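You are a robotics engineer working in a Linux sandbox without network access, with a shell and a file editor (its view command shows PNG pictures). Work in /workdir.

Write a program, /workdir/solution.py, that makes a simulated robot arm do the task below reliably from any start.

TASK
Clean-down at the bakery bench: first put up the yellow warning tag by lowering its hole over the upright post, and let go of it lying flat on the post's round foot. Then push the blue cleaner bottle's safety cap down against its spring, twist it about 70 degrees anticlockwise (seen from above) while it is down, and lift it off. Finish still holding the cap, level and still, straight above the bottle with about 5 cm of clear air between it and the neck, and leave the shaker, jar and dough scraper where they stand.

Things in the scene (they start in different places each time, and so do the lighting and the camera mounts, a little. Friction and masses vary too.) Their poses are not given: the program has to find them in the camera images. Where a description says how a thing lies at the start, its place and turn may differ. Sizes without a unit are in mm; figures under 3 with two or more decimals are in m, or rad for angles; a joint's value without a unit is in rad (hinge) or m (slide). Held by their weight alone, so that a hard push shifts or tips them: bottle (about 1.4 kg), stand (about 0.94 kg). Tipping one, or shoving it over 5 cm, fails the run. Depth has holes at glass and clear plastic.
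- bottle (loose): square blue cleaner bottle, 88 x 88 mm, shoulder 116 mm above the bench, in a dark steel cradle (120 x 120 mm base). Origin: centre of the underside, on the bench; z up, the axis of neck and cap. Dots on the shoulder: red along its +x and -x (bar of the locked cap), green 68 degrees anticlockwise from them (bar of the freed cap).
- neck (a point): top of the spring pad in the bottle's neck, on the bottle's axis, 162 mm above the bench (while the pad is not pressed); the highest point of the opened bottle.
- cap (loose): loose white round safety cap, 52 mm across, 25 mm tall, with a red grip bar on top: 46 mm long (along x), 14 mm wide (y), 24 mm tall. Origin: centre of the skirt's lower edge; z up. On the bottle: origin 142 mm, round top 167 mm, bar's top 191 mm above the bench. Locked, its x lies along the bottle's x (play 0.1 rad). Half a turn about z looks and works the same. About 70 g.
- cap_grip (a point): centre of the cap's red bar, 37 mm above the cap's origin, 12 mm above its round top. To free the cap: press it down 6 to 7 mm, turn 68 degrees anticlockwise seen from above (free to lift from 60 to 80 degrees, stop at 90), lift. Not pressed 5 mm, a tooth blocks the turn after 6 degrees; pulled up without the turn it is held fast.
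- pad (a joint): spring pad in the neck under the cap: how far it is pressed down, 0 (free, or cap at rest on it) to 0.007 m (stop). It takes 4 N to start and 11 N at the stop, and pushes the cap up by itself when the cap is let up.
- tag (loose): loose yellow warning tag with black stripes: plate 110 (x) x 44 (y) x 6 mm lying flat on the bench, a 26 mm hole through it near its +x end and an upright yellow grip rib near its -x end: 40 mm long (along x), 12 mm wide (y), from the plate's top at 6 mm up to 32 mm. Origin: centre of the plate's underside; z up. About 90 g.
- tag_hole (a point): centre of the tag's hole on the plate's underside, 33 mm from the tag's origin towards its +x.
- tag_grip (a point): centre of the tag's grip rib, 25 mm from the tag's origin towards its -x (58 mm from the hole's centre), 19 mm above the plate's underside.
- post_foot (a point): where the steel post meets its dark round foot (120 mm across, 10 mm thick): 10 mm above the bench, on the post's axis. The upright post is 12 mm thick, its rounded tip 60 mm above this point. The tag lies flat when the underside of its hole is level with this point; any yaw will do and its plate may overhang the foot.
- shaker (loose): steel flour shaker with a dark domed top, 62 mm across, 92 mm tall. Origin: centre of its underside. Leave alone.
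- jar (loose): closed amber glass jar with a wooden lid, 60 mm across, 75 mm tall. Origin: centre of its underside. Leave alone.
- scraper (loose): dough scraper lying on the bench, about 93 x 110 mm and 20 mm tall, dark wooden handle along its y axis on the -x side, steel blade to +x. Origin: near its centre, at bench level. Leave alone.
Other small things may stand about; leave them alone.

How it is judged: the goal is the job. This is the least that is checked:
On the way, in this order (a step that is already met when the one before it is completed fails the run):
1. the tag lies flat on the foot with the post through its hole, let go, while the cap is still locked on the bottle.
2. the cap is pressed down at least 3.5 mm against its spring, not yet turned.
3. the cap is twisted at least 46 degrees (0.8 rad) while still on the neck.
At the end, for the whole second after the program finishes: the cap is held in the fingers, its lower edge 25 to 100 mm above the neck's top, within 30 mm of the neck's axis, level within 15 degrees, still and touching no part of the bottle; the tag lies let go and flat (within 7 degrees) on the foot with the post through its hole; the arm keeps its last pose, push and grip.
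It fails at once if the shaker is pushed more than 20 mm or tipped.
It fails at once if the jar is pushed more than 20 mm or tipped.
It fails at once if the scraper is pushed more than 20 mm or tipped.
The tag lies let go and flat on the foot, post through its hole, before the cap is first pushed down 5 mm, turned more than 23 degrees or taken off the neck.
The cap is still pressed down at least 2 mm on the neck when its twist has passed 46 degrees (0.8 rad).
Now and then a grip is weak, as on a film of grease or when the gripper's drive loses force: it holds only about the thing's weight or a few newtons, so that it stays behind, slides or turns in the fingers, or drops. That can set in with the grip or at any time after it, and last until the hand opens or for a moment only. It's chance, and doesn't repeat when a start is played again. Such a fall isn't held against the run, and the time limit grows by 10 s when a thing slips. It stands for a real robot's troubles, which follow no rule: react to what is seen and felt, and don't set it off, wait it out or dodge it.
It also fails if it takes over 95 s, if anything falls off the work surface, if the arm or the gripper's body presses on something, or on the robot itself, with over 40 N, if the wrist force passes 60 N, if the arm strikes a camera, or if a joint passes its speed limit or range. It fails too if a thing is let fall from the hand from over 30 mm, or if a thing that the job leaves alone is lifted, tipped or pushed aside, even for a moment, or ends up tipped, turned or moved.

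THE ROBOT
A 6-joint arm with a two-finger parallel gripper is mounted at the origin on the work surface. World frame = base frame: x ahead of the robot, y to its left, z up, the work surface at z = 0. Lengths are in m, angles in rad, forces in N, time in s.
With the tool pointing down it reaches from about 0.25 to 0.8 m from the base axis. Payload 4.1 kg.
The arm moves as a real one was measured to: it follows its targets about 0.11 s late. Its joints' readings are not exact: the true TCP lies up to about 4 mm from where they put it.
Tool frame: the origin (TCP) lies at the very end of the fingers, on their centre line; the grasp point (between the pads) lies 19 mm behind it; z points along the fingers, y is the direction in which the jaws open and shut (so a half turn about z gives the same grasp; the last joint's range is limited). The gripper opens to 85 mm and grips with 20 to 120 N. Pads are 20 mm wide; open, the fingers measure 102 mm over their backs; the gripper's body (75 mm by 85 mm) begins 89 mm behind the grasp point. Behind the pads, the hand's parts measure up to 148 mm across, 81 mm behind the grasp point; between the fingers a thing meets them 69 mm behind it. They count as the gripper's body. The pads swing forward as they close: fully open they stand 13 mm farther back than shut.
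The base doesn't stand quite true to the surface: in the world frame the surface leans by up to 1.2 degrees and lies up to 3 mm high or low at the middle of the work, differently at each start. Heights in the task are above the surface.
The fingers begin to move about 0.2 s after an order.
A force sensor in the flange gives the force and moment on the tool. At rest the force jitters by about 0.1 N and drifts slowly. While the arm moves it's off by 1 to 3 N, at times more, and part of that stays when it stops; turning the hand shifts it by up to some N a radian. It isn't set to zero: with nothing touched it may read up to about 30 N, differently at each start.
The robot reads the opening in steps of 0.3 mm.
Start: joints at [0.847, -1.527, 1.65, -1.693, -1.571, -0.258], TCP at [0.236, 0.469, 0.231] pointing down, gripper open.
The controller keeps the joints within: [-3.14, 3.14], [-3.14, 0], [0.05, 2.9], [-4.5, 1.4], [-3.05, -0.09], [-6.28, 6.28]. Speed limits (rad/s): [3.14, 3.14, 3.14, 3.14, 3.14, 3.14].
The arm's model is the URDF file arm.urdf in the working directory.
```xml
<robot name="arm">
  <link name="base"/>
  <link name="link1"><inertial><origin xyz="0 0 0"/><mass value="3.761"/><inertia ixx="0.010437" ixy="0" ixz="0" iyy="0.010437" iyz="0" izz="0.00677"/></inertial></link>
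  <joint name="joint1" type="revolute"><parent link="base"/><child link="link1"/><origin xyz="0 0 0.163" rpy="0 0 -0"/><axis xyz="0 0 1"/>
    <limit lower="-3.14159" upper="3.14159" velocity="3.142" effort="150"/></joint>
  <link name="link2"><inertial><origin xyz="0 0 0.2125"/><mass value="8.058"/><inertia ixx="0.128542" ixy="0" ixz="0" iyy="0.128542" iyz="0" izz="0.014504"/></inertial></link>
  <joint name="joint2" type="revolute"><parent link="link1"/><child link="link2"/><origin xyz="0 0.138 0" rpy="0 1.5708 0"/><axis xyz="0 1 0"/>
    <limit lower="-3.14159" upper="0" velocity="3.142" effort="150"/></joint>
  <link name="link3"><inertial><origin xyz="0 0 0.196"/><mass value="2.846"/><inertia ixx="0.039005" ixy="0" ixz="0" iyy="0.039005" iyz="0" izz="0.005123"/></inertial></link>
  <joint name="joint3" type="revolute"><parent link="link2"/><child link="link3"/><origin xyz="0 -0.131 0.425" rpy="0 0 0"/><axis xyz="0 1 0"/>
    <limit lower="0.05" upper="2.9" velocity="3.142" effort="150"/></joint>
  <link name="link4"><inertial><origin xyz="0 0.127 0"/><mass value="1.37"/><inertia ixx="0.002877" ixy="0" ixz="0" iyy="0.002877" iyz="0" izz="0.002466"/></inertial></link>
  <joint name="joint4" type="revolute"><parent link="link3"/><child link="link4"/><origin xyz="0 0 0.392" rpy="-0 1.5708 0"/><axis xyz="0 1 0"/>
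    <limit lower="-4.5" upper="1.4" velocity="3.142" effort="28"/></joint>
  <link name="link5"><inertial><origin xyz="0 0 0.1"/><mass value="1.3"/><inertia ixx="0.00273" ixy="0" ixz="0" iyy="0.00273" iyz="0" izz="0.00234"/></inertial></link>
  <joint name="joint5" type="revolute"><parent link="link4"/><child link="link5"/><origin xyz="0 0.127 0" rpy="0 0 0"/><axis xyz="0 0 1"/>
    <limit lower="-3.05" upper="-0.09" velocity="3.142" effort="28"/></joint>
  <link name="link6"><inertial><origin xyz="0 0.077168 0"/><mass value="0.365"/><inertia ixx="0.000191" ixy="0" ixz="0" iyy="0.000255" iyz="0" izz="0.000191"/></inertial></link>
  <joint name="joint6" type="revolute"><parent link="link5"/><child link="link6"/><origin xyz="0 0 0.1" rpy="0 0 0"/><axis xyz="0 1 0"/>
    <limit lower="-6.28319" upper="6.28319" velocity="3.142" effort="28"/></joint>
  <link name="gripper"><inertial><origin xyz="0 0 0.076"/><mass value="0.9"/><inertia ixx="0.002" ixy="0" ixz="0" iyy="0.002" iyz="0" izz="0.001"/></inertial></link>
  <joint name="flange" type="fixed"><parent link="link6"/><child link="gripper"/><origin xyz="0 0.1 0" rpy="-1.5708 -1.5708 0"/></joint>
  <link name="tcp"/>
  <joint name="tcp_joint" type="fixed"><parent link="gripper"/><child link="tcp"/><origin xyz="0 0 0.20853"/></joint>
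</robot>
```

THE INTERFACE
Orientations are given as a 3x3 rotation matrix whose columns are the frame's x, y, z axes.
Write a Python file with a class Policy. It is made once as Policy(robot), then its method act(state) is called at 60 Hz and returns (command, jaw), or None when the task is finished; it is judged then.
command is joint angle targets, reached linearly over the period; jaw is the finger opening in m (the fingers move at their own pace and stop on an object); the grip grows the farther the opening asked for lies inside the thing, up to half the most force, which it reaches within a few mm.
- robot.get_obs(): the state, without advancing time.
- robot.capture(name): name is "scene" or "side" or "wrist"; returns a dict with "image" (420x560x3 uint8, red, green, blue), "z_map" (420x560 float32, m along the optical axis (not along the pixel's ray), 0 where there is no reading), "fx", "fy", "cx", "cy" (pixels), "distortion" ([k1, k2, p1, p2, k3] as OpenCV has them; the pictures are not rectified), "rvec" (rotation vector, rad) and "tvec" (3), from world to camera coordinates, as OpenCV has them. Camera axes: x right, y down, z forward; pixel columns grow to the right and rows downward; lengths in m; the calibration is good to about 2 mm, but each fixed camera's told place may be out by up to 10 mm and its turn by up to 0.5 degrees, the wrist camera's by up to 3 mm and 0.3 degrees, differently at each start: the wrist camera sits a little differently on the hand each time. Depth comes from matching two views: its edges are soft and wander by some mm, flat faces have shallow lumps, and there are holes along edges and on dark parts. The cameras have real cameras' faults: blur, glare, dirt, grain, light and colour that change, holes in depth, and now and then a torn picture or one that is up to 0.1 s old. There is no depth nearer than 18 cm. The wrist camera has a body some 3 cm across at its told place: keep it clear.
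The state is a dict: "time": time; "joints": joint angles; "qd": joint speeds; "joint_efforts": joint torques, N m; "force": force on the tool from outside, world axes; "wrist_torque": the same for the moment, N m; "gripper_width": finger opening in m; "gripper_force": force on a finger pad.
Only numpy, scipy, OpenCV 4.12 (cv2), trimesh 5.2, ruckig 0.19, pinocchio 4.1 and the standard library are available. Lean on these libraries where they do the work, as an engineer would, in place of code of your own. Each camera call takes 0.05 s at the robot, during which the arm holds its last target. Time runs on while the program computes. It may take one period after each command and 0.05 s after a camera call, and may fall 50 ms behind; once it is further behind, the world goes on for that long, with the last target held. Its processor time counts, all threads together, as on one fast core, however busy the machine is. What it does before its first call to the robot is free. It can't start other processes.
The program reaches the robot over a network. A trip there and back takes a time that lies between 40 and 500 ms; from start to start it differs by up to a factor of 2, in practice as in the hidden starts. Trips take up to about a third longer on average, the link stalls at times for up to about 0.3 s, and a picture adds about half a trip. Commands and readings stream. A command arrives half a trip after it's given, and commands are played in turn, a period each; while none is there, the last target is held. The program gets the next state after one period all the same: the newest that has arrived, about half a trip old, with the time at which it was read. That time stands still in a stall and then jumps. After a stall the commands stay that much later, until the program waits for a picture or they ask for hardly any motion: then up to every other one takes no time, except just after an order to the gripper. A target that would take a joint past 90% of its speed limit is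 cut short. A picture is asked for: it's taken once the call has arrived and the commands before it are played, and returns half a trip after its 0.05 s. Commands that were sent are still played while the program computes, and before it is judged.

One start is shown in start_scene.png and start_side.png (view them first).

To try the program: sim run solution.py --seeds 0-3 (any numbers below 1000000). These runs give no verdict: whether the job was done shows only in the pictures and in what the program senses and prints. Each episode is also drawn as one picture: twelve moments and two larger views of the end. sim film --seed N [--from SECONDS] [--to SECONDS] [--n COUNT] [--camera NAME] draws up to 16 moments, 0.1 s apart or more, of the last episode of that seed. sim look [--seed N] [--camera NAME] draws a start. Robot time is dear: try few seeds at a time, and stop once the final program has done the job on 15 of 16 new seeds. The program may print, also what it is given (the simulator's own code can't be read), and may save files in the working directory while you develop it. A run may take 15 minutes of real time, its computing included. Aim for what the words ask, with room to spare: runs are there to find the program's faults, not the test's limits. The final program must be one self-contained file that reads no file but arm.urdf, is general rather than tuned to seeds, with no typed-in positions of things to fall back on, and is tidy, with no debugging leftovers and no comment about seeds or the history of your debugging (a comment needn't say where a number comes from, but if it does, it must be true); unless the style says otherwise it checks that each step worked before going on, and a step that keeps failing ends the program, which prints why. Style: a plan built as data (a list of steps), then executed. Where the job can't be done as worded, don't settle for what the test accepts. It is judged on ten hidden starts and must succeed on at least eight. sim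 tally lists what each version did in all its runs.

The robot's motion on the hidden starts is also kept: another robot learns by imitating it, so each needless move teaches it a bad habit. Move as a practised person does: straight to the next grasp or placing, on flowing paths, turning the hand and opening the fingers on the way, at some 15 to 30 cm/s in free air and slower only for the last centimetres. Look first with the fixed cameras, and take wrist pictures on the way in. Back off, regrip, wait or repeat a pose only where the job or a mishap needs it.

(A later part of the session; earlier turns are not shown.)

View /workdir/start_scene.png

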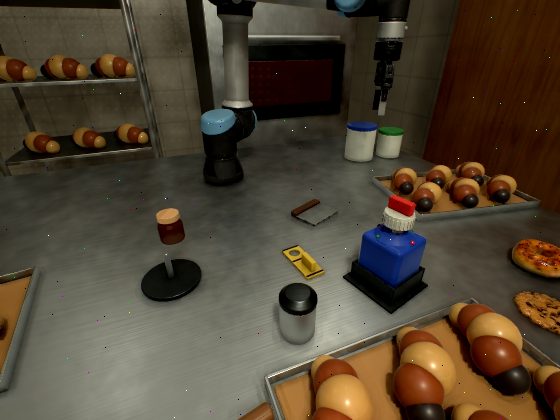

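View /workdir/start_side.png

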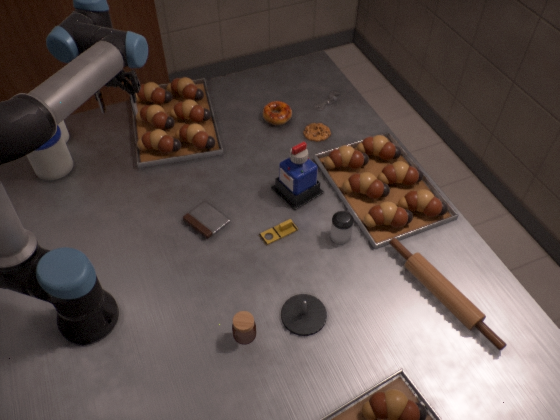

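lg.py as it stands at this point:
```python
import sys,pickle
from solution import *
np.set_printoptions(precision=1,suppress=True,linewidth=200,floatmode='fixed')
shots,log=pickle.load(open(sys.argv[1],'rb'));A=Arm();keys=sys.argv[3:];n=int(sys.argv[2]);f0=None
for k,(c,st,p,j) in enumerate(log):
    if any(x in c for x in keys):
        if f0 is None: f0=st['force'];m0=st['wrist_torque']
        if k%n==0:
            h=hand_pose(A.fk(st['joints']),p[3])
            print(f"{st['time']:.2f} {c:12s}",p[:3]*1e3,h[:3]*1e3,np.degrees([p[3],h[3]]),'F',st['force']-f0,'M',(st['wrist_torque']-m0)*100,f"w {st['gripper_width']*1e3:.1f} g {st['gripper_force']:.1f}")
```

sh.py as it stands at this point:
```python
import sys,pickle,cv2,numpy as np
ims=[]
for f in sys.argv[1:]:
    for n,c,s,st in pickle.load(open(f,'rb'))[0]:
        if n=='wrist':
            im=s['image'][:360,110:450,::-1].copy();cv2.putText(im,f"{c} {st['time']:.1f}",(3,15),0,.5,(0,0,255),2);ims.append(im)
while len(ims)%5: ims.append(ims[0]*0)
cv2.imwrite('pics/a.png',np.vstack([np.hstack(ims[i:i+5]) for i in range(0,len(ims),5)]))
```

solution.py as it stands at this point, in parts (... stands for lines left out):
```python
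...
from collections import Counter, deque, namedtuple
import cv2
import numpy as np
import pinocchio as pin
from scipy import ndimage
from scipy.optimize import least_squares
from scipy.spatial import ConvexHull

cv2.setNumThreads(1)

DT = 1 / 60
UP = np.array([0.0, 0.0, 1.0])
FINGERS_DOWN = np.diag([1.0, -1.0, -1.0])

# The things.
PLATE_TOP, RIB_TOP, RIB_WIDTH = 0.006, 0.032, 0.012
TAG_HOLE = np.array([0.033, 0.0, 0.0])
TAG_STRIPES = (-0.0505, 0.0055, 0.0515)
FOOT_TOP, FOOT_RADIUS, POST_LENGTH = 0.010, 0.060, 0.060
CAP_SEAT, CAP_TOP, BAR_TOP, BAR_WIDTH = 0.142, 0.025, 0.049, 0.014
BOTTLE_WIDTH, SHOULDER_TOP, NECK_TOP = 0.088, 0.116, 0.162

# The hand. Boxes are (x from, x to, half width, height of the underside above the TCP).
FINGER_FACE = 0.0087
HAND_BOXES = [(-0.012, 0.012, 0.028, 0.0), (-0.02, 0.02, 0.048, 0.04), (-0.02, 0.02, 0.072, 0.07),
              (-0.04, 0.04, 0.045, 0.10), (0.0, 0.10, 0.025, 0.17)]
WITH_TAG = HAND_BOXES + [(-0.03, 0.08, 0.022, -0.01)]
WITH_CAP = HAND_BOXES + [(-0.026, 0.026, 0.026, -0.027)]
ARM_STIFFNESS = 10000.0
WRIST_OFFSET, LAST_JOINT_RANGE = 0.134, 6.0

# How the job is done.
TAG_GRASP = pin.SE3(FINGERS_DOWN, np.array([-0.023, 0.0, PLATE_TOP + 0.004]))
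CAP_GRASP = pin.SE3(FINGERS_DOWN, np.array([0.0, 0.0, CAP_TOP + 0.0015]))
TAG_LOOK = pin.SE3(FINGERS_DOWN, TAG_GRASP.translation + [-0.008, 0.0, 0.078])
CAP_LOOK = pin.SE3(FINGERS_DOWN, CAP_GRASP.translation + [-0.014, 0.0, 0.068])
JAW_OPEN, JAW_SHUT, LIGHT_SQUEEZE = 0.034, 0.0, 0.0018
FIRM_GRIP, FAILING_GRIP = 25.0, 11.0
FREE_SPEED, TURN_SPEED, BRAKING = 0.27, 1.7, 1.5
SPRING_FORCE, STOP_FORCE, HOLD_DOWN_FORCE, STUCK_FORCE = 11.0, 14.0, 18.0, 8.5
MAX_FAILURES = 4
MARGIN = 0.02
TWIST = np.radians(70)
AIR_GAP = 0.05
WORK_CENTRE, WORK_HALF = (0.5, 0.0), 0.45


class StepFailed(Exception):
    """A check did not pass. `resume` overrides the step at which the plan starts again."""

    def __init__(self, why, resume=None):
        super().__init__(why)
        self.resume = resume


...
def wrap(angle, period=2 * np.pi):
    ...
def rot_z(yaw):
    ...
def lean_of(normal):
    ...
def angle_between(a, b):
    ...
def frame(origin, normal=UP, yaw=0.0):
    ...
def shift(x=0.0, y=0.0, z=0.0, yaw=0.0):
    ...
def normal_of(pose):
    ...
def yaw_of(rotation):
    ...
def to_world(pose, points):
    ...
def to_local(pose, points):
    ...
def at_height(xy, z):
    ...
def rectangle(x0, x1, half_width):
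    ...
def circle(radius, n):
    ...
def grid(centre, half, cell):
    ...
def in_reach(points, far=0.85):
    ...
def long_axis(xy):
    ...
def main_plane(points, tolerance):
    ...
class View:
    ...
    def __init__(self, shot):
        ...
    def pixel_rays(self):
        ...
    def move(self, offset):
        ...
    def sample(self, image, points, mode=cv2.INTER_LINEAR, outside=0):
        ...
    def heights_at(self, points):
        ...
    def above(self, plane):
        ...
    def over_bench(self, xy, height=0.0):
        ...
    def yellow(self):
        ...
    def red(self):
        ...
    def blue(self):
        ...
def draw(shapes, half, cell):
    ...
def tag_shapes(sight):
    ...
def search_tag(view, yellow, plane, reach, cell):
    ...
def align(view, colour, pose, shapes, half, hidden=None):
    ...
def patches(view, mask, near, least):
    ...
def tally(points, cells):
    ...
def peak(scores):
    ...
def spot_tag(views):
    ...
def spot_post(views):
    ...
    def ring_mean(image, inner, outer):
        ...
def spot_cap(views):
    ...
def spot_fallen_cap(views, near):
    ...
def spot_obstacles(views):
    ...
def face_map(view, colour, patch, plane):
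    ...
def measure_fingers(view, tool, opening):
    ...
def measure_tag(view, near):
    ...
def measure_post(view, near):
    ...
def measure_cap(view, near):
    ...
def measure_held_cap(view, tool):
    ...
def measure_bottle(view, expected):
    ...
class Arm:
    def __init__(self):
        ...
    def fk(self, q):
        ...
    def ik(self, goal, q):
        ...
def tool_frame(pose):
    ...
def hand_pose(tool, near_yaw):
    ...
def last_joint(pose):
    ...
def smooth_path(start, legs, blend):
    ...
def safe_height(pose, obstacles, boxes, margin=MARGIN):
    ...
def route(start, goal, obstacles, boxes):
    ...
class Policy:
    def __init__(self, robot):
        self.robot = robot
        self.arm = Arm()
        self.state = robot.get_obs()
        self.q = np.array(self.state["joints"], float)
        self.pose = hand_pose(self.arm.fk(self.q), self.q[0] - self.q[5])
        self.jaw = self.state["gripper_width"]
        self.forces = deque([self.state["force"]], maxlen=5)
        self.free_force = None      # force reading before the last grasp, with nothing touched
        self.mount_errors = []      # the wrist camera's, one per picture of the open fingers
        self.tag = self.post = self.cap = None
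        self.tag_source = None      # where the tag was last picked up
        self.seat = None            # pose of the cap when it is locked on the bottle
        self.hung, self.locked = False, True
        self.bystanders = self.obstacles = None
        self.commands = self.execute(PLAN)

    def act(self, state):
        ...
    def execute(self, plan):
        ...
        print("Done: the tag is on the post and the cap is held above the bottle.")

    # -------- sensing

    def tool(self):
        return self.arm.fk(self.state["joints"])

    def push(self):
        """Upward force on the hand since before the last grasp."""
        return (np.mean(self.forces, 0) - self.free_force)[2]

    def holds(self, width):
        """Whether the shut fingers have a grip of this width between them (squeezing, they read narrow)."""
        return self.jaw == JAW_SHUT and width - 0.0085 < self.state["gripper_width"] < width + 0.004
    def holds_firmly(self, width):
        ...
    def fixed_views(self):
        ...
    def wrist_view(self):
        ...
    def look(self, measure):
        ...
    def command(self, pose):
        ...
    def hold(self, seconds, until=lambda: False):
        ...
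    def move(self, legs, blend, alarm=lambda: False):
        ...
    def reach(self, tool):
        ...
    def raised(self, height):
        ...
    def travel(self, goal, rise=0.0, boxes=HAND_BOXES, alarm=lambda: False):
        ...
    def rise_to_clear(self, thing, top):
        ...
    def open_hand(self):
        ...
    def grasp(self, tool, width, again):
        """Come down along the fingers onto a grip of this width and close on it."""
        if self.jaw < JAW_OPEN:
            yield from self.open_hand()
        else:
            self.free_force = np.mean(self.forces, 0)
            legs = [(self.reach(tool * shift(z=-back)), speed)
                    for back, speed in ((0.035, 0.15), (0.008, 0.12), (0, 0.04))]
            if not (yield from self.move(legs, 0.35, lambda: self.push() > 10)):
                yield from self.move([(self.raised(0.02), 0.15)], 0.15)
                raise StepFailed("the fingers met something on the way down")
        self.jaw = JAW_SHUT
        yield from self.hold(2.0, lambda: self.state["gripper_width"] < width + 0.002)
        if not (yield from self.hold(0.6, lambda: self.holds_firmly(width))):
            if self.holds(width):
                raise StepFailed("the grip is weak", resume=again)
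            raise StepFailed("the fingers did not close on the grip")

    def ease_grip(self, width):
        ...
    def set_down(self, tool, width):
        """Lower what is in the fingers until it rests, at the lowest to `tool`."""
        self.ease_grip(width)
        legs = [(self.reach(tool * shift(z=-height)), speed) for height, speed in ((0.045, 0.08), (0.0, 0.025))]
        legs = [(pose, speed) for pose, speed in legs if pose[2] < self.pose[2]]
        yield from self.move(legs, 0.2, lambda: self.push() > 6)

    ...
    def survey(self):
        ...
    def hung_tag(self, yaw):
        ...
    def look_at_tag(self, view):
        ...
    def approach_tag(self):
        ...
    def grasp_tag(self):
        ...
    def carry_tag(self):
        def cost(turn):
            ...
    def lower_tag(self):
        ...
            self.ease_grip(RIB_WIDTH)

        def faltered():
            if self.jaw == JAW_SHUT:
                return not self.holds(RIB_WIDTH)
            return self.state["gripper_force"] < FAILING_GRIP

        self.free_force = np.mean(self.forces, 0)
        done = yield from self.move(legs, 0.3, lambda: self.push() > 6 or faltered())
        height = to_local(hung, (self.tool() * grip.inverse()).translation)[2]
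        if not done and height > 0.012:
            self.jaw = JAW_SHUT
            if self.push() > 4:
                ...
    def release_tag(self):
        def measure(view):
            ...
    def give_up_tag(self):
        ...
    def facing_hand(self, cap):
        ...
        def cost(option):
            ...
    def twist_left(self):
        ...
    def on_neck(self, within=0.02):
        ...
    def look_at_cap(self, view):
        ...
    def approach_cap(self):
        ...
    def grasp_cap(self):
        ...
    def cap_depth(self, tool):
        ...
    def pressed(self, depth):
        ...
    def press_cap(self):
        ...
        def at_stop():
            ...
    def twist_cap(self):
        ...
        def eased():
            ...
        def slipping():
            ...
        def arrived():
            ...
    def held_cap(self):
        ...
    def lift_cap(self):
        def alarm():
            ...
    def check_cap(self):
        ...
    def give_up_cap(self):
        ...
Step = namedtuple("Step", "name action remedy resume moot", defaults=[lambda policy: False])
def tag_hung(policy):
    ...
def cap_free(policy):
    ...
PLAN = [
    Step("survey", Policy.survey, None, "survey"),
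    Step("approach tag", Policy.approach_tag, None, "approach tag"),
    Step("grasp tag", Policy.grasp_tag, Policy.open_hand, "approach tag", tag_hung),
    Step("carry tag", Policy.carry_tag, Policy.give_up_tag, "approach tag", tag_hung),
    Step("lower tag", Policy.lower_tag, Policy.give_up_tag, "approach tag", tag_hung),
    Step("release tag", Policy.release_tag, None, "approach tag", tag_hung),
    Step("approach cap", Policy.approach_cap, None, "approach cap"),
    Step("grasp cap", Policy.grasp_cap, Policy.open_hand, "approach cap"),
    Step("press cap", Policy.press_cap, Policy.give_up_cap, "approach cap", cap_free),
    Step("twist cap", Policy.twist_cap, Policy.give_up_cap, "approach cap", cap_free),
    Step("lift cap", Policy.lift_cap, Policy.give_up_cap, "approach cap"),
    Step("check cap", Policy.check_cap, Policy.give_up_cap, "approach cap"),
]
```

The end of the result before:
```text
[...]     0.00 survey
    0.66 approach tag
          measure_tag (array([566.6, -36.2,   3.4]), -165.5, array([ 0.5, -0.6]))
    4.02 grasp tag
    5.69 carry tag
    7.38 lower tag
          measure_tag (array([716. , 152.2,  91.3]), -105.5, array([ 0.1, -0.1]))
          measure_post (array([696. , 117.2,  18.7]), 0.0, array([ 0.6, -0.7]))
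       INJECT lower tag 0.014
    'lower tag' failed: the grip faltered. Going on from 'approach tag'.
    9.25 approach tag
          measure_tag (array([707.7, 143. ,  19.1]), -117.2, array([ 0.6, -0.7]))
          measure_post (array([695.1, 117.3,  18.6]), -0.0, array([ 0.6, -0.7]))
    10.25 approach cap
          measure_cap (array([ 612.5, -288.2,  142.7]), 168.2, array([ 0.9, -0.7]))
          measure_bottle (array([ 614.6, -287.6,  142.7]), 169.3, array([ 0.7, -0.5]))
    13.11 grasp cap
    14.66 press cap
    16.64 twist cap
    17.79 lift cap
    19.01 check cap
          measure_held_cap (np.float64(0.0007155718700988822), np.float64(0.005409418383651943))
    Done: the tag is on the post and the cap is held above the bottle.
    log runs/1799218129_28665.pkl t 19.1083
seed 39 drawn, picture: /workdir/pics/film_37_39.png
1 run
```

```bash
cd /workdir; python3 lg.py runs/*27612.pkl 5 carry | head -16 | cut -c1-150; python3 lg.py runs/*28665.pkl 8 press twist lift| cut -c1-150; python3 sh.py runs/*
```

View /workdir/pics/a.png

```text
5.16 carry tag    [517.4  95.3  11.0] [517.7  95.3  11.3] [194.6 194.6] F [-0.7  0.1 -0.5] M [ 1.2 15.0  0.6] w 7.8 g 62.1
5.24 carry tag    [517.4  95.3  11.8] [517.7  95.3  11.3] [194.6 194.6] F [-0.9  0.0 -0.8] M [1.5 7.0 1.6] w 7.8 g 62.0
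5.33 carry tag    [517.4  95.4  14.9] [517.7  95.3  11.3] [194.6 194.6] F [-0.6 -0.1 -1.6] M [2.0 4.5 0.5] w 7.8 g 62.1
5.41 carry tag    [517.6  95.1  21.7] [517.5  95.3  11.2] [194.6 194.6] F [-0.2 -0.1 -5.1] M [  0.5 -11.9   1.8] w 11.6 g 7.3
5.49 carry tag    [518.7  93.2  32.6] [517.3  95.4  11.6] [194.1 194.6] F [ 0.2 -0.1 -5.7] M [ 0.4 -4.6  2.7] w 11.9 g 3.1
5.58 carry tag    [521.6  88.1  46.6] [517.2  95.4  14.0] [192.9 194.6] F [-0.2  0.1 -6.7] M [ 4.8 -2.1  2.8] w 11.9 g 2.9
5.66 carry tag    [526.7  79.3  62.2] [517.3  95.2  19.7] [191.0 194.6] F [ 0.2  1.2 -6.6] M [12.9  0.7  3.1] w 11.9 g 2.6
5.74 carry tag    [533.3  67.8  78.6] [518.2  93.7  29.2] [188.4 194.2] F [-0.9  2.1 -6.6] M [16.7  3.9  3.7] w 11.6 g 3.4
5.83 carry tag    [540.2  55.8  94.7] [520.8  89.5  42.0] [185.8 193.2] F [ 0.1  1.6 -6.5] M [11.3  3.4  5.6] w 0.7 g 0.0
5.91 carry tag    [544.4  48.4 104.6] [525.3  81.9  57.0] [184.1 191.5] F [ 0.3  1.1 -5.7] M [10.4  3.8  7.2] w 0.0 g 0.0
5.99 carry tag    [545.7  46.3 107.4] [531.4  71.5  73.1] [183.7 189.2] F [ 0.0  2.0 -6.6] M [ 7.2 -0.2 12.0] w 0.0 g 0.0
6.08 carry tag    [545.7  46.3 107.4] [538.1  60.0  89.0] [183.7 186.7] F [-1.3 -0.4 -6.2] M [-6.2 -8.2 15.4] w 0.0 g 0.0
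6.16 carry tag    [545.7  46.3 107.4] [543.1  51.4 100.7] [183.7 184.8] F [-0.4 -0.6 -4.8] M [-10.6  -9.3  17.3] w 0.0 g 0.0
6.24 carry tag    [545.7  46.3 107.4] [545.3  47.3 106.0] [183.7 183.9] F [-0.4 -0.3 -5.2] M [-6.9 -4.9 18.6] w 0.0 g 0.0
6.33 carry tag    [545.7  46.3 107.4] [545.7  46.4 107.2] [183.7 183.7] F [ 0.1 -0.2 -5.9] M [-0.6 -2.4 20.2] w 0.0 g 0.0
6.41 carry tag    [545.7  46.3 107.4] [545.7  46.3 107.4] [183.7 183.7] F [-0.2  0.2 -6.2] M [ 0.3 -1.8 20.0] w 4.8 g 0.0
14.66 press cap    [ 612.2 -288.5  169.2] [ 612.3 -288.5  169.2] [168.2 168.2] F [0.0 0.0 0.0] M [0.0 0.0 0.0] w 12.3 g 27.9
14.79 press cap    [ 612.2 -288.5  168.3] [ 612.3 -288.6  169.5] [168.2 168.2] F [ 0.2  1.0 -0.1] M [12.2  3.9 -0.2] w 10.2 g 61.2
14.93 press cap    [ 612.3 -288.5  166.3] [ 612.3 -288.5  169.4] [168.2 168.2] F [ 1.1  0.4 -3.9] M [ -1.9 -19.4  -0.6] w 13.6 g 8.0
15.06 press cap    [ 612.3 -288.5  164.3] [ 612.3 -288.5  168.4] [168.2 168.2] F [ 1.1  0.8 -2.9] M [ -0.3 -20.2  -0.5] w 14.0 g 2.4
15.19 press cap    [ 612.3 -288.4  162.4] [ 612.3 -288.5  166.7] [168.2 168.2] F [-0.1  1.3  0.7] M [23.0 10.4 -0.1] w 9.9 g 65.7
15.32 press cap    [ 612.3 -288.4  161.6] [ 612.4 -288.5  165.0] [168.2 168.2] F [-0.7  1.9  2.8] M [33.0 24.3 -0.6] w 9.9 g 65.9
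15.46 press cap    [ 612.3 -288.4  161.3] [ 612.4 -288.5  163.3] [168.2 168.2] F [-1.1  2.1  4.5] M [41.4 35.3  0.1] w 9.9 g 66.1
15.59 press cap    [ 612.3 -288.4  161.0] [ 612.5 -288.5  162.5] [168.2 168.2] F [-1.4  2.2  5.3] M [48.3 43.6  0.4] w 9.9 g 66.2
15.72 press cap    [ 612.3 -288.4  160.7] [ 612.5 -288.5  162.2] [168.2 168.2] F [-1.8  2.3  5.4] M [52.1 50.3  0.7] w 9.9 g 66.2
15.86 press cap    [ 612.3 -288.4  160.3] [ 612.5 -288.5  161.9] [168.2 168.2] F [-1.5  2.2  5.6] M [46.5 42.8 -0.8] w 9.9 g 66.3
15.99 press cap    [ 612.3 -288.4  160.0] [ 612.5 -288.5  161.6] [168.2 168.2] F [-1.5  2.4  6.2] M [49.7 48.0  0.4] w 9.9 g 66.3
16.12 press cap    [ 612.3 -288.4  159.7] [ 612.5 -288.5  161.3] [168.2 168.2] F [-1.7  2.4  6.4] M [52.6 49.9 -0.5] w 9.9 g 66.3
16.26 press cap    [ 612.3 -288.4  159.4] [ 612.5 -288.5  161.0] [168.2 168.2] F [-1.9  2.2  6.8] M [55.4 52.6 -0.2] w 9.9 g 66.4
16.39 press cap    [ 612.3 -288.4  159.1] [ 612.5 -288.5  160.7] [168.2 168.2] F [-2.1  2.5  7.0] M [57.0 56.2  0.1] w 9.9 g 66.4
16.52 press cap    [ 612.3 -288.4  158.7] [ 612.6 -288.6  160.6] [168.2 168.2] F [-2.5  2.6  9.5] M [66.6 71.5  2.9] w 9.9 g 66.7
16.66 twist cap    [ 612.3 -288.4  158.5] [ 612.7 -288.6  160.6] [168.2 168.2] F [-3.0  3.0 12.1] M [77.8 87.6  0.8] w 9.9 g 67.0
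16.79 twist cap    [ 612.3 -288.4  158.6] [ 612.7 -288.7  160.5] [170.1 168.2] F [-3.5  3.1 14.7] M [ 88.8 105.9   2.3] w 9.9 g 67.2
16.93 twist cap    [ 612.3 -288.4  158.7] [ 612.8 -288.7  160.5] [179.0 168.3] F [-2.9  3.1 15.0] M [81.1 90.8 -0.7] w 9.9 g 67.3
17.06 twist cap    [ 612.3 -288.4  158.8] [ 613.0 -288.8  160.5] [191.8 170.4] F [-0.1  1.8 13.0] M [42.4 -5.1 -7.2] w 9.9 g 67.1
17.19 twist cap    [ 612.3 -288.4  158.8] [ 613.1 -288.7  160.6] [204.7 178.6] F [ 1.0  1.8 11.8] M [ 58.6 -34.0 -11.7] w 9.9 g 66.9
17.32 twist cap    [ 612.3 -288.4  158.8] [ 613.1 -288.7  160.6] [217.7 190.7] F [ 1.0  1.9 12.0] M [ 52.3 -27.4 -16.7] w 9.9 g 66.9
17.46 twist cap    [ 612.3 -288.4  158.8] [ 613.1 -288.7  160.6] [230.3 203.6] F [ 0.6  1.1 11.4] M [ 61.3 -23.0 -16.4] w 9.9 g 66.9
17.59 twist cap    [ 612.3 -288.4  158.8] [ 613.1 -288.7  160.6] [238.0 216.6] F [ 1.4  1.7 11.6] M [ 72.3 -23.3 -15.4] w 9.9 g 67.0
17.73 twist cap    [ 612.3 -288.4  158.8] [ 613.1 -288.7  160.6] [239.3 229.0] F [ 1.6  0.0 11.7] M [ 58.8 -14.8  -8.0] w 9.9 g 67.0
17.86 lift cap     [ 612.3 -288.4  159.0] [ 613.1 -288.7  160.6] [239.3 236.9] F [ 1.3  0.9 12.4] M [71.7 -9.0 -2.8] w 9.9 g 67.0
17.99 lift cap     [ 612.3 -288.4  162.6] [ 613.1 -288.7  160.6] [239.3 239.0] F [ 1.6  0.9 11.9] M [ 68.5 -10.6  -2.2] w 9.9 g 67.0
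18.12 lift cap     [ 612.2 -288.5  169.2] [ 613.0 -288.6  160.7] [239.3 239.3] F [ 2.7 -0.0  6.3] M [ 34.0 -52.6  -0.7] w 9.9 g 66.4
18.26 lift cap     [ 612.2 -288.6  175.9] [ 612.8 -288.7  163.6] [239.3 239.3] F [ 3.5 -0.7  3.1] M [  6.7 -65.0   0.9] w 9.9 g 66.1
18.39 lift cap     [ 612.1 -288.7  185.3] [ 612.4 -288.6  169.0] [239.3 239.3] F [ 0.8 -0.5 -4.8] M [16.0 -2.0  2.3] w 9.9 g 65.3
18.52 lift cap     [ 612.0 -288.9  200.4] [ 612.1 -288.6  175.3] [239.3 239.3] F [ 1.0 -0.9 -4.9] M [13.3 -4.6  1.9] w 9.9 g 65.3
18.66 lift cap     [ 611.8 -289.1  216.4] [ 612.0 -288.6  184.6] [239.3 239.3] F [ 2.0 -0.5 -4.6] M [13.1 -3.9  2.1] w 9.9 g 65.3
18.79 lift cap     [ 611.7 -289.2  231.8] [ 612.0 -288.8  199.0] [239.3 239.3] F [ 1.2 -0.9 -5.4] M [13.1 -4.9  1.8] w 9.9 g 65.3
18.93 lift cap     [ 611.6 -289.3  238.9] [ 611.9 -289.0  215.0] [239.3 239.3] F [ 1.5  0.4 -4.5] M [13.9 -5.1  1.9] w 9.9 g 65.3
```

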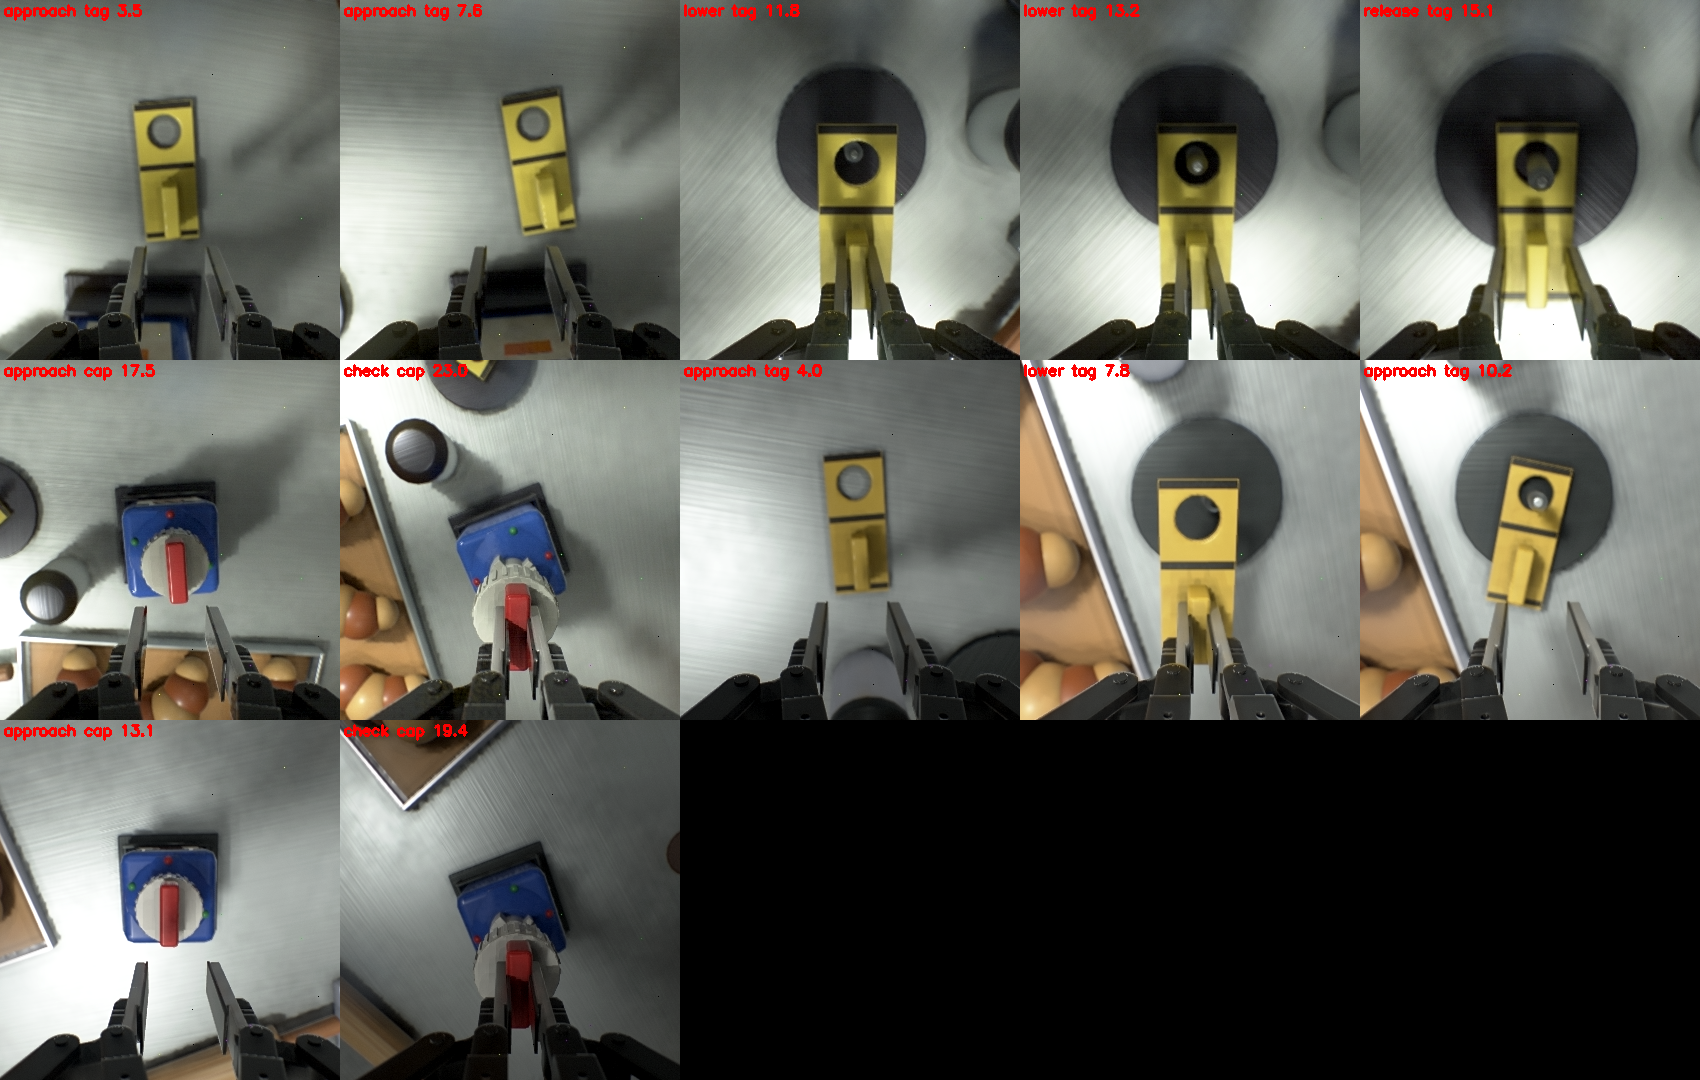

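```bash
cd /workdir; python3 - <<'E'
s=open('solution.py').read()
def rep(a,b):
    global s
    assert s.count(a)==1,(s.count(a),a)
    s=s.replace(a,b)
rep('''        self.ease_grip(width)
''','''        self.ease_grip(width)
        self.zero_force()
''')
s=s.replace('self.free_force = np.mean(self.forces, 0)','self.zero_force()')
rep('''    def push(self):
        """Upward force on the hand since before the last grasp."""''','''    def zero_force(self):
        self.free_force = np.mean(self.forces, 0)

    def push(self):
        """Upward force on the hand."""''')
rep('# force reading before the last grasp, with nothing touched','# the force reading that counts as zero')
rep('(0.0, 0.025)','(0.0, 0.017)')
i=s.index('# The things.');j=s.index('class StepFailed')
s=s[:i]+'''# The things.
PLATE_TOP, RIB_TOP, RIB_WIDTH = 0.006, 0.032, 0.012
TAG_HOLE = np.array([0.033, 0.0, 0.0])
TAG_STRIPES = (-0.0505, 0.0055, 0.0515)
FOOT_TOP, FOOT_RADIUS, POST_LENGTH = 0.010, 0.060, 0.060
CAP_SEAT, CAP_TOP, BAR_TOP, BAR_WIDTH = 0.142, 0.025, 0.049, 0.014
BOTTLE_WIDTH, SHOULDER_TOP, NECK_TOP = 0.088, 0.116, 0.162
SPRING_FORCE = 11.0                             # fully pressed

# The robot. Boxes are (x from, x to, half width, height of the underside above the TCP).
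HAND_BOXES = [(-0.012, 0.012, 0.028, 0.0), (-0.02, 0.02, 0.048, 0.04), (-0.02, 0.02, 0.072, 0.07),
              (-0.04, 0.04, 0.045, 0.10), (0.0, 0.10, 0.025, 0.17)]
WITH_TAG = HAND_BOXES + [(-0.03, 0.08, 0.022, -0.01)]
WITH_CAP = HAND_BOXES + [(-0.026, 0.026, 0.026, -0.027)]
FINGER_FACE = 0.0087                            # tool x of the fingertips' faces towards the camera
ARM_STIFFNESS = 10000.0                         # N/m along the fingers
WRIST_OFFSET, LAST_JOINT_RANGE = 0.134, 6.0

# How the job is done. Grasps and looks are tool frames in the thing's frame.
TAG_GRASP = pin.SE3(FINGERS_DOWN, np.array([-0.023, 0.0, PLATE_TOP + 0.004]))
CAP_GRASP = pin.SE3(FINGERS_DOWN, np.array([0.0, 0.0, CAP_TOP + 0.0015]))
TAG_LOOK = pin.SE3(FINGERS_DOWN, TAG_GRASP.translation + [-0.008, 0.0, 0.078])
CAP_LOOK = pin.SE3(FINGERS_DOWN, CAP_GRASP.translation + [-0.014, 0.0, 0.068])
JAW_OPEN, JAW_SHUT, LIGHT_SQUEEZE = 0.034, 0.0, 0.0018
FIRM_GRIP, FAILING_GRIP = 25.0, 11.0            # pad force of a full grip at least; of an eased one at least
STOP_FORCE, HOLD_DOWN_FORCE = 14.0, 18.0        # push that means the cap's stop; push kept while twisting
STUCK_FORCE = 8.5                               # pull that means the cap is still locked
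FREE_SPEED, TURN_SPEED, BRAKING = 0.27, 1.7, 1.5
MARGIN = 0.02                                   # kept from obstacles while travelling
TWIST, AIR_GAP = np.radians(70), 0.05
WORK_CENTRE, WORK_HALF = (0.5, 0.0), 0.45       # the square of bench in front of the arm that is searched
MAX_FAILURES = 4


'''+s[j:]
rep("`resume` overrides the step at which the plan starts again.","With `resume`, the plan goes on from that step without any remedy.")
open('solution.py','w').write(s)
E
awk 'length>120' solution.py; wc -l solution.py; sed -n '/^class Policy/,$p' solution.py
```

```text
1045 solution.py
class Policy:
    def __init__(self, robot):
        self.robot = robot
        self.arm = Arm()
        self.state = robot.get_obs()
        self.q = np.array(self.state["joints"], float)
        self.pose = hand_pose(self.arm.fk(self.q), self.q[0] - self.q[5])
        self.jaw = self.state["gripper_width"]
        self.forces = deque([self.state["force"]], maxlen=5)
        self.free_force = None      # the force reading that counts as zero
        self.mount_errors = []      # the wrist camera's, one per picture of the open fingers
        self.tag = self.post = self.cap = None
        self.tag_source = None      # where the tag was last picked up
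        self.seat = None            # pose of the cap when it is locked on the bottle
        self.hung, self.locked = False, True
        self.bystanders = self.obstacles = None
        self.commands = self.execute(PLAN)

    def act(self, state):
        self.state = state
        self.forces.append(state["force"])
        return next(self.commands, None)

    def execute(self, plan):
        names = [step.name for step in plan]
        failures = Counter()
        index, remedy = 0, None
        while index < len(plan):
            step = plan[index]
            try:
                if remedy:
                    yield from remedy(self)
                if not step.moot(self):
                    yield from step.action(self)
                index, remedy = index + 1, None
            except StepFailed as failure:
                failures[step.name] += 1
                if failures[step.name] >= MAX_FAILURES:
                    print(f"Stopped: '{step.name}' failed {MAX_FAILURES} times: {failure}.")
                    return
                remedy, resume = (None, failure.resume) if failure.resume else (step.remedy, step.resume)
                print(f"'{step.name}' failed: {failure}. Going on from '{resume}'.")
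                index = names.index(resume)
        print("Done: the tag is on the post and the cap is held above the bottle.")

    # -------- sensing

    def tool(self):
        return self.arm.fk(self.state["joints"])

    def zero_force(self):
        self.free_force = np.mean(self.forces, 0)

    def push(self):
        """Upward force on the hand."""
        return (np.mean(self.forces, 0) - self.free_force)[2]

    def holds(self, width):
        """Whether the shut fingers have a grip of this width between them (squeezing, they read narrow)."""
        return self.jaw == JAW_SHUT and width - 0.0085 < self.state["gripper_width"] < width + 0.004

    def holds_firmly(self, width):
        return self.holds(width) and self.state["gripper_force"] > FIRM_GRIP

    def fixed_views(self):
        return [View(self.robot.capture(name)) for name in ("scene", "side")]

    def wrist_view(self):
        view = View(self.robot.capture("wrist"))
        self.state = self.robot.get_obs()
        self.forces.extend([self.state["force"]] * self.forces.maxlen)
        tool = self.tool()
        if self.jaw == JAW_OPEN:
            error = measure_fingers(view, tool, self.state["gripper_width"])
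            if error is not None:
                self.mount_errors.append(error)
        if self.mount_errors:
            view.move(-tool.rotation @ np.median(self.mount_errors, 0))
        return view

    def look(self, measure):
        """Let the arm come to rest and measure in a wrist picture, taking another if that one is bad."""
        yield from self.hold(0.1)
        for attempts_left in (2, 1, 0):
            try:
                return measure(self.wrist_view())
            except StepFailed:
                if not attempts_left:
                    raise
            yield from self.hold(DT)

    # -------- moving

    def command(self, pose):
        self.pose = pose
        self.q = self.arm.ik(tool_frame(pose), self.q)
        return self.q, self.jaw

    def hold(self, seconds, until=lambda: False):
        """Stand still; return True as soon as `until` is met."""
        for _ in range(round(seconds / DT)):
            if until():
                return True
            yield self.q, self.jaw
        return False

    def move(self, legs, blend, alarm=lambda: False):
        """Follow the legs; brake along them and return False if `alarm` turns true."""
        path = smooth_path(self.pose, legs, blend)
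        for k, pose in enumerate(path):
            yield self.command(pose)
            if alarm():
                step = pose - path[max(k - 1, 0)]
                speed = max(np.linalg.norm(step[:3]), 0.15 * abs(step[3])) / DT
                for at in k + np.cumsum(np.linspace(1, 0, 2 + round(speed / BRAKING / DT))[1:]):
                    yield self.command(np.array([np.interp(at, range(len(path)), c) for c in path.T]))
                return False
        return True

    def reach(self, tool):
        """The hand pose for a tool frame that turns the wrist least while keeping it in range."""
        pose = hand_pose(tool, self.pose[3])
        if abs(last_joint(pose)) > LAST_JOINT_RANGE and abs(pose[3] - self.pose[3]) > 0.2:
            pose[3] += np.sign(last_joint(pose)) * 2 * np.pi
        return pose

    def raised(self, height):
        return self.reach(tool_frame(self.pose) * shift(z=-height))

    def travel(self, goal, rise=0.0, boxes=HAND_BOXES, alarm=lambda: False):
        """Rise along the fingers, then flow on over the obstacles to the goal."""
        start = self.raised(rise)
        legs = [(start, 0.18), *route(start, self.reach(goal), self.obstacles, boxes)]
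        return (yield from self.move(legs, 0.55, alarm))

    def rise_to_clear(self, thing, top):
        """How far the fingers must rise before they can move sideways past a thing that tall."""
        x, y, z = to_local(thing, self.pose[:3])
        return max(top + 0.035 - z, 0) if np.hypot(x, y) < 0.1 else 0.0

    def open_hand(self):
        self.jaw = JAW_OPEN
        if not (yield from self.hold(2.5, lambda: self.state["gripper_width"] > JAW_OPEN - 0.012)):
            raise StepFailed("the fingers do not open")

    def grasp(self, tool, width, again):
        """Come down along the fingers onto a grip of this width and close on it."""
        if self.jaw < JAW_OPEN:
            yield from self.open_hand()
        else:
            self.zero_force()
            legs = [(self.reach(tool * shift(z=-back)), speed)
                    for back, speed in ((0.035, 0.15), (0.008, 0.12), (0, 0.04))]
            if not (yield from self.move(legs, 0.35, lambda: self.push() > 10)):
                yield from self.move([(self.raised(0.02), 0.15)], 0.15)
                raise StepFailed("the fingers met something on the way down")
        self.jaw = JAW_SHUT
        yield from self.hold(2.0, lambda: self.state["gripper_width"] < width + 0.002)
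        if not (yield from self.hold(0.6, lambda: self.holds_firmly(width))):
            if self.holds(width):
                raise StepFailed("the grip is weak", resume=again)
            raise StepFailed("the fingers did not close on the grip")

    def ease_grip(self, width):
        """Grip lightly, so that a thing that lands early gives in the fingers instead of being crushed down."""
        self.jaw = width - LIGHT_SQUEEZE

    def set_down(self, tool, width):
        """Lower what is in the fingers until it rests, at the lowest to `tool`."""
        self.ease_grip(width)
        self.zero_force()
        legs = [(self.reach(tool * shift(z=-height)), speed) for height, speed in ((0.045, 0.08), (0.0, 0.017))]
        legs = [(pose, speed) for pose, speed in legs if pose[2] < self.pose[2]]
        yield from self.move(legs, 0.2, lambda: self.push() > 6)

    # -------- steps: the survey

    def survey(self):
        views = self.fixed_views()
        self.tag, self.post, self.cap = spot_tag(views), spot_post(views), spot_cap(views)
        columns = spot_obstacles(views)
        is_tag = np.linalg.norm(columns[:, :2] - self.tag.translation[:2], axis=1) < 0.06
        is_stand = np.linalg.norm(columns[:, :2] - self.post.translation[:2], axis=1) < FOOT_RADIUS
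        self.bystanders = columns[~(is_tag & (columns[:, 2] < 0.045)) & ~is_stand]
        stem = at_height(self.post.translation[:2] + circle(0.01, 6), FOOT_TOP + POST_LENGTH)
        self.obstacles = np.r_[self.bystanders, stem]
        yield from self.hold(DT)

    # -------- steps: the tag

    def hung_tag(self, yaw):
        return frame(self.post.translation, normal_of(self.post), yaw) * shift(*-TAG_HOLE)

    def look_at_tag(self, view):
        self.tag = measure_tag(view, self.tag.translation)
        hole = to_world(self.tag, TAG_HOLE)
        if self.jaw < JAW_OPEN or np.linalg.norm(hole - self.post.translation) < 0.04:
            self.post = measure_post(view, self.post.translation)
        x, y, z = to_local(self.post, hole)
        flat = angle_between(normal_of(self.tag), normal_of(self.post)) < 0.09
        self.hung = self.jaw == JAW_OPEN and flat and np.hypot(x, y) < 0.01 and abs(z) < 0.004

    def approach_tag(self):
        self.jaw = JAW_OPEN
        for _ in range(3):
            level = frame(self.tag.translation, UP, yaw_of(self.tag.rotation))
            yield from self.travel(level * TAG_LOOK, self.rise_to_clear(self.tag, RIB_TOP))
            try:
                yield from self.look(self.look_at_tag)
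            except StepFailed:
                self.tag = spot_tag(self.fixed_views())
                continue
            rest = self.reach(self.tag * TAG_GRASP) - self.pose
            if self.hung or (np.linalg.norm(rest[:2]) < 0.04 and abs(rest[3]) < 0.5):
                return
        raise StepFailed("the wrist camera does not show the tag lying rib up")

    def grasp_tag(self):
        self.tag_source = self.tag
        yield from self.grasp(self.tag * TAG_GRASP, RIB_WIDTH, again="grasp tag")

    def carry_tag(self):
        def cost(turn):
            pose = self.reach(self.hung_tag(self.pose[3] + turn) * TAG_GRASP)
            crowding = sum(max(safe_height(pose, self.bystanders, WITH_TAG, margin) - pose[2], 0)
                           for margin in (0.005, 0.015, 0.025))
            way = np.linalg.norm(pose[:2] - self.pose[:2]) + np.linalg.norm(pose[:2] - self.cap.translation[:2])
            stretch = max(np.linalg.norm(pose[:2]) - 0.76, 0)
            return way + 0.12 * abs(pose[3] - self.pose[3]) + 5 * (crowding + stretch)

        yaw = self.pose[3] + min(np.radians(np.arange(-165, 180, 15)), key=cost)
        above = self.hung_tag(yaw) * shift(z=POST_LENGTH + 0.022) * TAG_GRASP
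        if not (yield from self.travel(above, 0.03, WITH_TAG, lambda: not self.holds(RIB_WIDTH))):
            raise StepFailed("the tag slipped out of the fingers")

    def lower_tag(self):
        if not self.holds(RIB_WIDTH):
            raise StepFailed("the tag slipped out of the fingers")
        self.tag = tool_frame(self.pose) * TAG_GRASP.inverse()
        yield from self.look(self.look_at_tag)
        grip = self.tag.inverse() * self.tool()
        slip = grip * TAG_GRASP.inverse()
        if np.linalg.norm(grip.translation - TAG_GRASP.translation) > 0.02 or normal_of(slip)[2] < np.cos(0.5):
            raise StepFailed("the tag has slipped too far in the fingers")

        hung = self.hung_tag(yaw_of(self.tag.rotation))
        x, y, z = to_local(self.post, to_world(self.tag, TAG_HOLE))
        aligned_at = z if z < POST_LENGTH and np.hypot(x, y) < 0.009 else POST_LENGTH + 0.01
        stages = ((aligned_at, 0.08), (POST_LENGTH - 0.012, 0.07), (0.01, 0.12), (0.0003, 0.03))
        legs = [(self.reach(hung * shift(z=height) * grip), speed) for height, speed in stages if height <= aligned_at]
        if self.holds_firmly(RIB_WIDTH):
            self.ease_grip(RIB_WIDTH)

        def faltered():
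            if self.jaw == JAW_SHUT:
                return not self.holds(RIB_WIDTH)
            return self.state["gripper_force"] < FAILING_GRIP

        self.zero_force()
        done = yield from self.move(legs, 0.3, lambda: self.push() > 6 or faltered())
        height = to_local(hung, (self.tool() * grip.inverse()).translation)[2]
        if not done and height > 0.012:
            self.jaw = JAW_SHUT
            if self.push() > 4:
                yield from self.move([(self.raised(0.03), 0.12)], 0.2)
                raise StepFailed("the tag caught on something", resume="lower tag")
            yield from self.hold(0.8, lambda: self.holds_firmly(RIB_WIDTH) or not self.holds(RIB_WIDTH))
            raise StepFailed("the grip faltered", resume="lower tag" if self.holds(RIB_WIDTH) else None)
        self.tag = hung

    def release_tag(self):
        def measure(view):
            self.look_at_tag(view)
            if not self.hung:
                raise StepFailed("the tag does not lie flat round the post")

        yield from self.open_hand()
        yield from self.look(measure)

    def give_up_tag(self):
        """Remedy: put the tag back where it came from if it is still held, else expect it under the hand."""
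        if self.holds(RIB_WIDTH):
            source = self.tag_source * TAG_GRASP
            if np.linalg.norm(self.pose[:3] - source.translation) > 0.01:
                yield from self.travel(source * shift(z=-0.07), 0.02, WITH_TAG, lambda: not self.holds(RIB_WIDTH))
            if self.holds(RIB_WIDTH):
                yield from self.set_down(source, RIB_WIDTH)
        x, y, _ = (self.tool() * TAG_GRASP.inverse()).translation
        self.tag = frame((x, y, self.tag_source.translation[2]), UP, self.pose[3])
        yield from self.open_hand()

    # -------- steps: the cap

    def facing_hand(self, cap):
        """Of the cap's two equal poses, the one the hand turns less for, if that leaves room to twist."""
        twist = TWIST + 0.1 if self.seat is None else self.twist_left()

        def cost(option):
            pose = self.reach(option * CAP_GRASP)
            no_room = last_joint(pose) - twist < -LAST_JOINT_RANGE
            return no_room, abs(pose[3] - self.pose[3])

        return min((cap, cap * shift(yaw=np.pi)), key=cost)

    def twist_left(self):
        return wrap(yaw_of(self.seat.rotation) + TWIST - yaw_of(self.cap.rotation), np.pi)

    def on_neck(self, within=0.02):
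        return np.hypot(*to_local(self.seat, self.cap.translation)[:2]) < within

    def look_at_cap(self, view):
        cap = self.facing_hand(measure_cap(view, self.cap.translation))
        if angle_between(normal_of(cap), normal_of(view.bench)) < 0.05:
            cap = frame(cap.translation, normal_of(view.bench), yaw_of(cap.rotation))
        self.cap = cap
        expected = cap if self.seat is None else self.seat
        seat = measure_bottle(view, expected) or expected
        untouched = self.seat is None
        askew = abs(wrap(yaw_of(seat.rotation) - yaw_of(cap.rotation), np.pi)) > 0.15
        self.seat = cap if untouched and askew else seat

    def approach_cap(self):
        self.jaw = JAW_OPEN
        for _ in range(3):
            level = self.facing_hand(frame(self.cap.translation, UP, yaw_of(self.cap.rotation)))
            rise = max(self.rise_to_clear(self.tag, RIB_TOP), self.rise_to_clear(self.cap, BAR_TOP - 0.015))
            yield from self.travel(level * CAP_LOOK, rise)
            try:
                yield from self.look(self.look_at_cap)
            except StepFailed:
                self.cap = spot_fallen_cap(self.fixed_views(), self.cap.translation)
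                continue
            rest = self.reach(self.cap * CAP_GRASP) - self.pose
            if np.linalg.norm(rest[:2]) < 0.05 and abs(rest[3]) < 0.8 and rest[2] > -0.1:
                seated = (self.on_neck() and to_local(self.seat, self.cap.translation)[2] < 0.005
                          and angle_between(normal_of(self.cap), normal_of(self.seat)) < 0.15)
                self.locked = seated and abs(self.twist_left()) > np.radians(6)
                return
        raise StepFailed("the wrist camera does not show the cap standing bar up")

    def grasp_cap(self):
        yield from self.grasp(self.cap * CAP_GRASP, BAR_WIDTH, again="grasp cap")

    def cap_depth(self, tool):
        """How far a tool frame lies below the one in which the cap was grasped."""
        return CAP_GRASP.translation[2] - to_local(self.cap, tool.translation)[2]

    def pressed(self, depth):
        return self.reach(self.cap * shift(z=-depth) * CAP_GRASP)

    def press_cap(self):
        """Press through the spring until the stop is felt."""
        def at_stop():
            return self.push() > (STOP_FORCE if self.cap_depth(self.tool()) > 0.006 else STOP_FORCE + 5)

        start = max(self.cap_depth(tool_frame(self.pose)), 0.0073)
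        legs = [(self.pressed(start), 0.015), (self.pressed(0.016), 0.0024)]
        yield from self.move(legs, 0.2, lambda: at_stop() or not self.holds(BAR_WIDTH))
        if not at_stop() or self.cap_depth(self.tool()) < 0.003:
            raise StepFailed("the cap did not go down to its stop")

    def twist_cap(self):
        depth = self.cap_depth(self.tool()) + HOLD_DOWN_FORCE / ARM_STIFFNESS
        turn, width = self.twist_left(), self.state["gripper_width"]
        start = hand_pose(self.cap * CAP_GRASP, self.pose[3])
        goal = self.reach(self.cap * shift(z=-depth, yaw=turn) * CAP_GRASP)
        settled = np.r_[goal[:3], start[3] + 0.1 * turn, goal[4:]]

        def eased():
            return self.push() < SPRING_FORCE

        def slipping():
            return not self.holds_firmly(BAR_WIDTH) or self.state["gripper_width"] > width + 0.0025

        def arrived():
            return abs(hand_pose(self.tool(), goal[3])[3] - goal[3]) < 0.1

        if (yield from self.move([(settled, 0.01), (goal, 0.1)], 0.4, lambda: eased() or slipping())):
            yield from self.hold(1.0, lambda: arrived() or slipping())
        self.cap = self.cap * shift(yaw=self.pose[3] - start[3])
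        if slipping():
            raise StepFailed("the cap does not turn with the fingers")
        if abs(self.twist_left()) > 0.05:
            raise StepFailed("the cap came up while it was turned", resume="press cap")

    def held_cap(self):
        """The cap's pose at the end: level and straight above the neck."""
        centre = self.cap if self.on_neck(within=0.004) else self.seat
        lift = NECK_TOP + AIR_GAP - CAP_SEAT - to_local(self.seat, centre.translation)[2]
        return frame(centre.translation, normal_of(self.seat), self.pose[3]) * shift(z=lift)

    def lift_cap(self):
        def alarm():
            return self.push() < -STUCK_FORCE or not self.holds(BAR_WIDTH)

        goal = self.held_cap() * CAP_GRASP
        if self.on_neck():
            done = yield from self.move([(self.pressed(-0.012), 0.05), (self.reach(goal), 0.12)], 0.3, alarm)
        else:
            done = yield from self.travel(goal, 0.03, WITH_CAP, alarm)
        if not done:
            raise StepFailed("the cap is held fast" if self.holds(BAR_WIDTH) else "the cap slipped out of the fingers")

    def check_cap(self):
        if not self.holds(BAR_WIDTH):
            raise StepFailed("the cap slipped out of the fingers")
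        slide, tilt = yield from self.look(lambda view: measure_held_cap(view, self.tool()))
        if not self.holds_firmly(BAR_WIDTH) or self.push() < -STUCK_FORCE or slide > 0.006 or tilt > 0.14:
            raise StepFailed("the cap does not sit firm and level in the fingers")

    def give_up_cap(self):
        """Remedy: rest the cap on the neck if it is still held, and let go of it."""
        if not self.on_neck() and self.pose[2] > self.seat.translation[2] + BAR_TOP:
            self.cap = frame(self.seat.translation, normal_of(self.seat), self.pose[3])
        rest = frame(self.cap.translation, normal_of(self.cap), self.pose[3]) * CAP_GRASP
        if self.cap_depth(tool_frame(self.pose)) > 0:
            yield from self.move([(self.reach(rest), 0.03)], 0.2)
        elif self.holds(BAR_WIDTH):
            yield from self.set_down(rest, BAR_WIDTH)
        yield from self.open_hand()


# A step runs unless it is `moot`. When it fails, its `remedy` runs and the plan goes on from `resume`.
Step = namedtuple("Step", "name action remedy resume moot", defaults=[lambda policy: False])


def tag_hung(policy):
    return policy.hung


def cap_free(policy):
    return not policy.locked


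PLAN = [
    Step("survey", Policy.survey, None, "survey"),
    Step("approach tag", Policy.approach_tag, None, "approach tag"),
    Step("grasp tag", Policy.grasp_tag, Policy.open_hand, "approach tag", tag_hung),
    Step("carry tag", Policy.carry_tag, Policy.give_up_tag, "approach tag", tag_hung),
    Step("lower tag", Policy.lower_tag, Policy.give_up_tag, "approach tag", tag_hung),
    Step("release tag", Policy.release_tag, None, "approach tag", tag_hung),
    Step("approach cap", Policy.approach_cap, None, "approach cap"),
    Step("grasp cap", Policy.grasp_cap, Policy.open_hand, "approach cap"),
    Step("press cap", Policy.press_cap, Policy.give_up_cap, "approach cap", cap_free),
    Step("twist cap", Policy.twist_cap, Policy.give_up_cap, "approach cap", cap_free),
    Step("lift cap", Policy.lift_cap, Policy.give_up_cap, "approach cap"),
    Step("check cap", Policy.check_cap, Policy.give_up_cap, "approach cap"),
]
```

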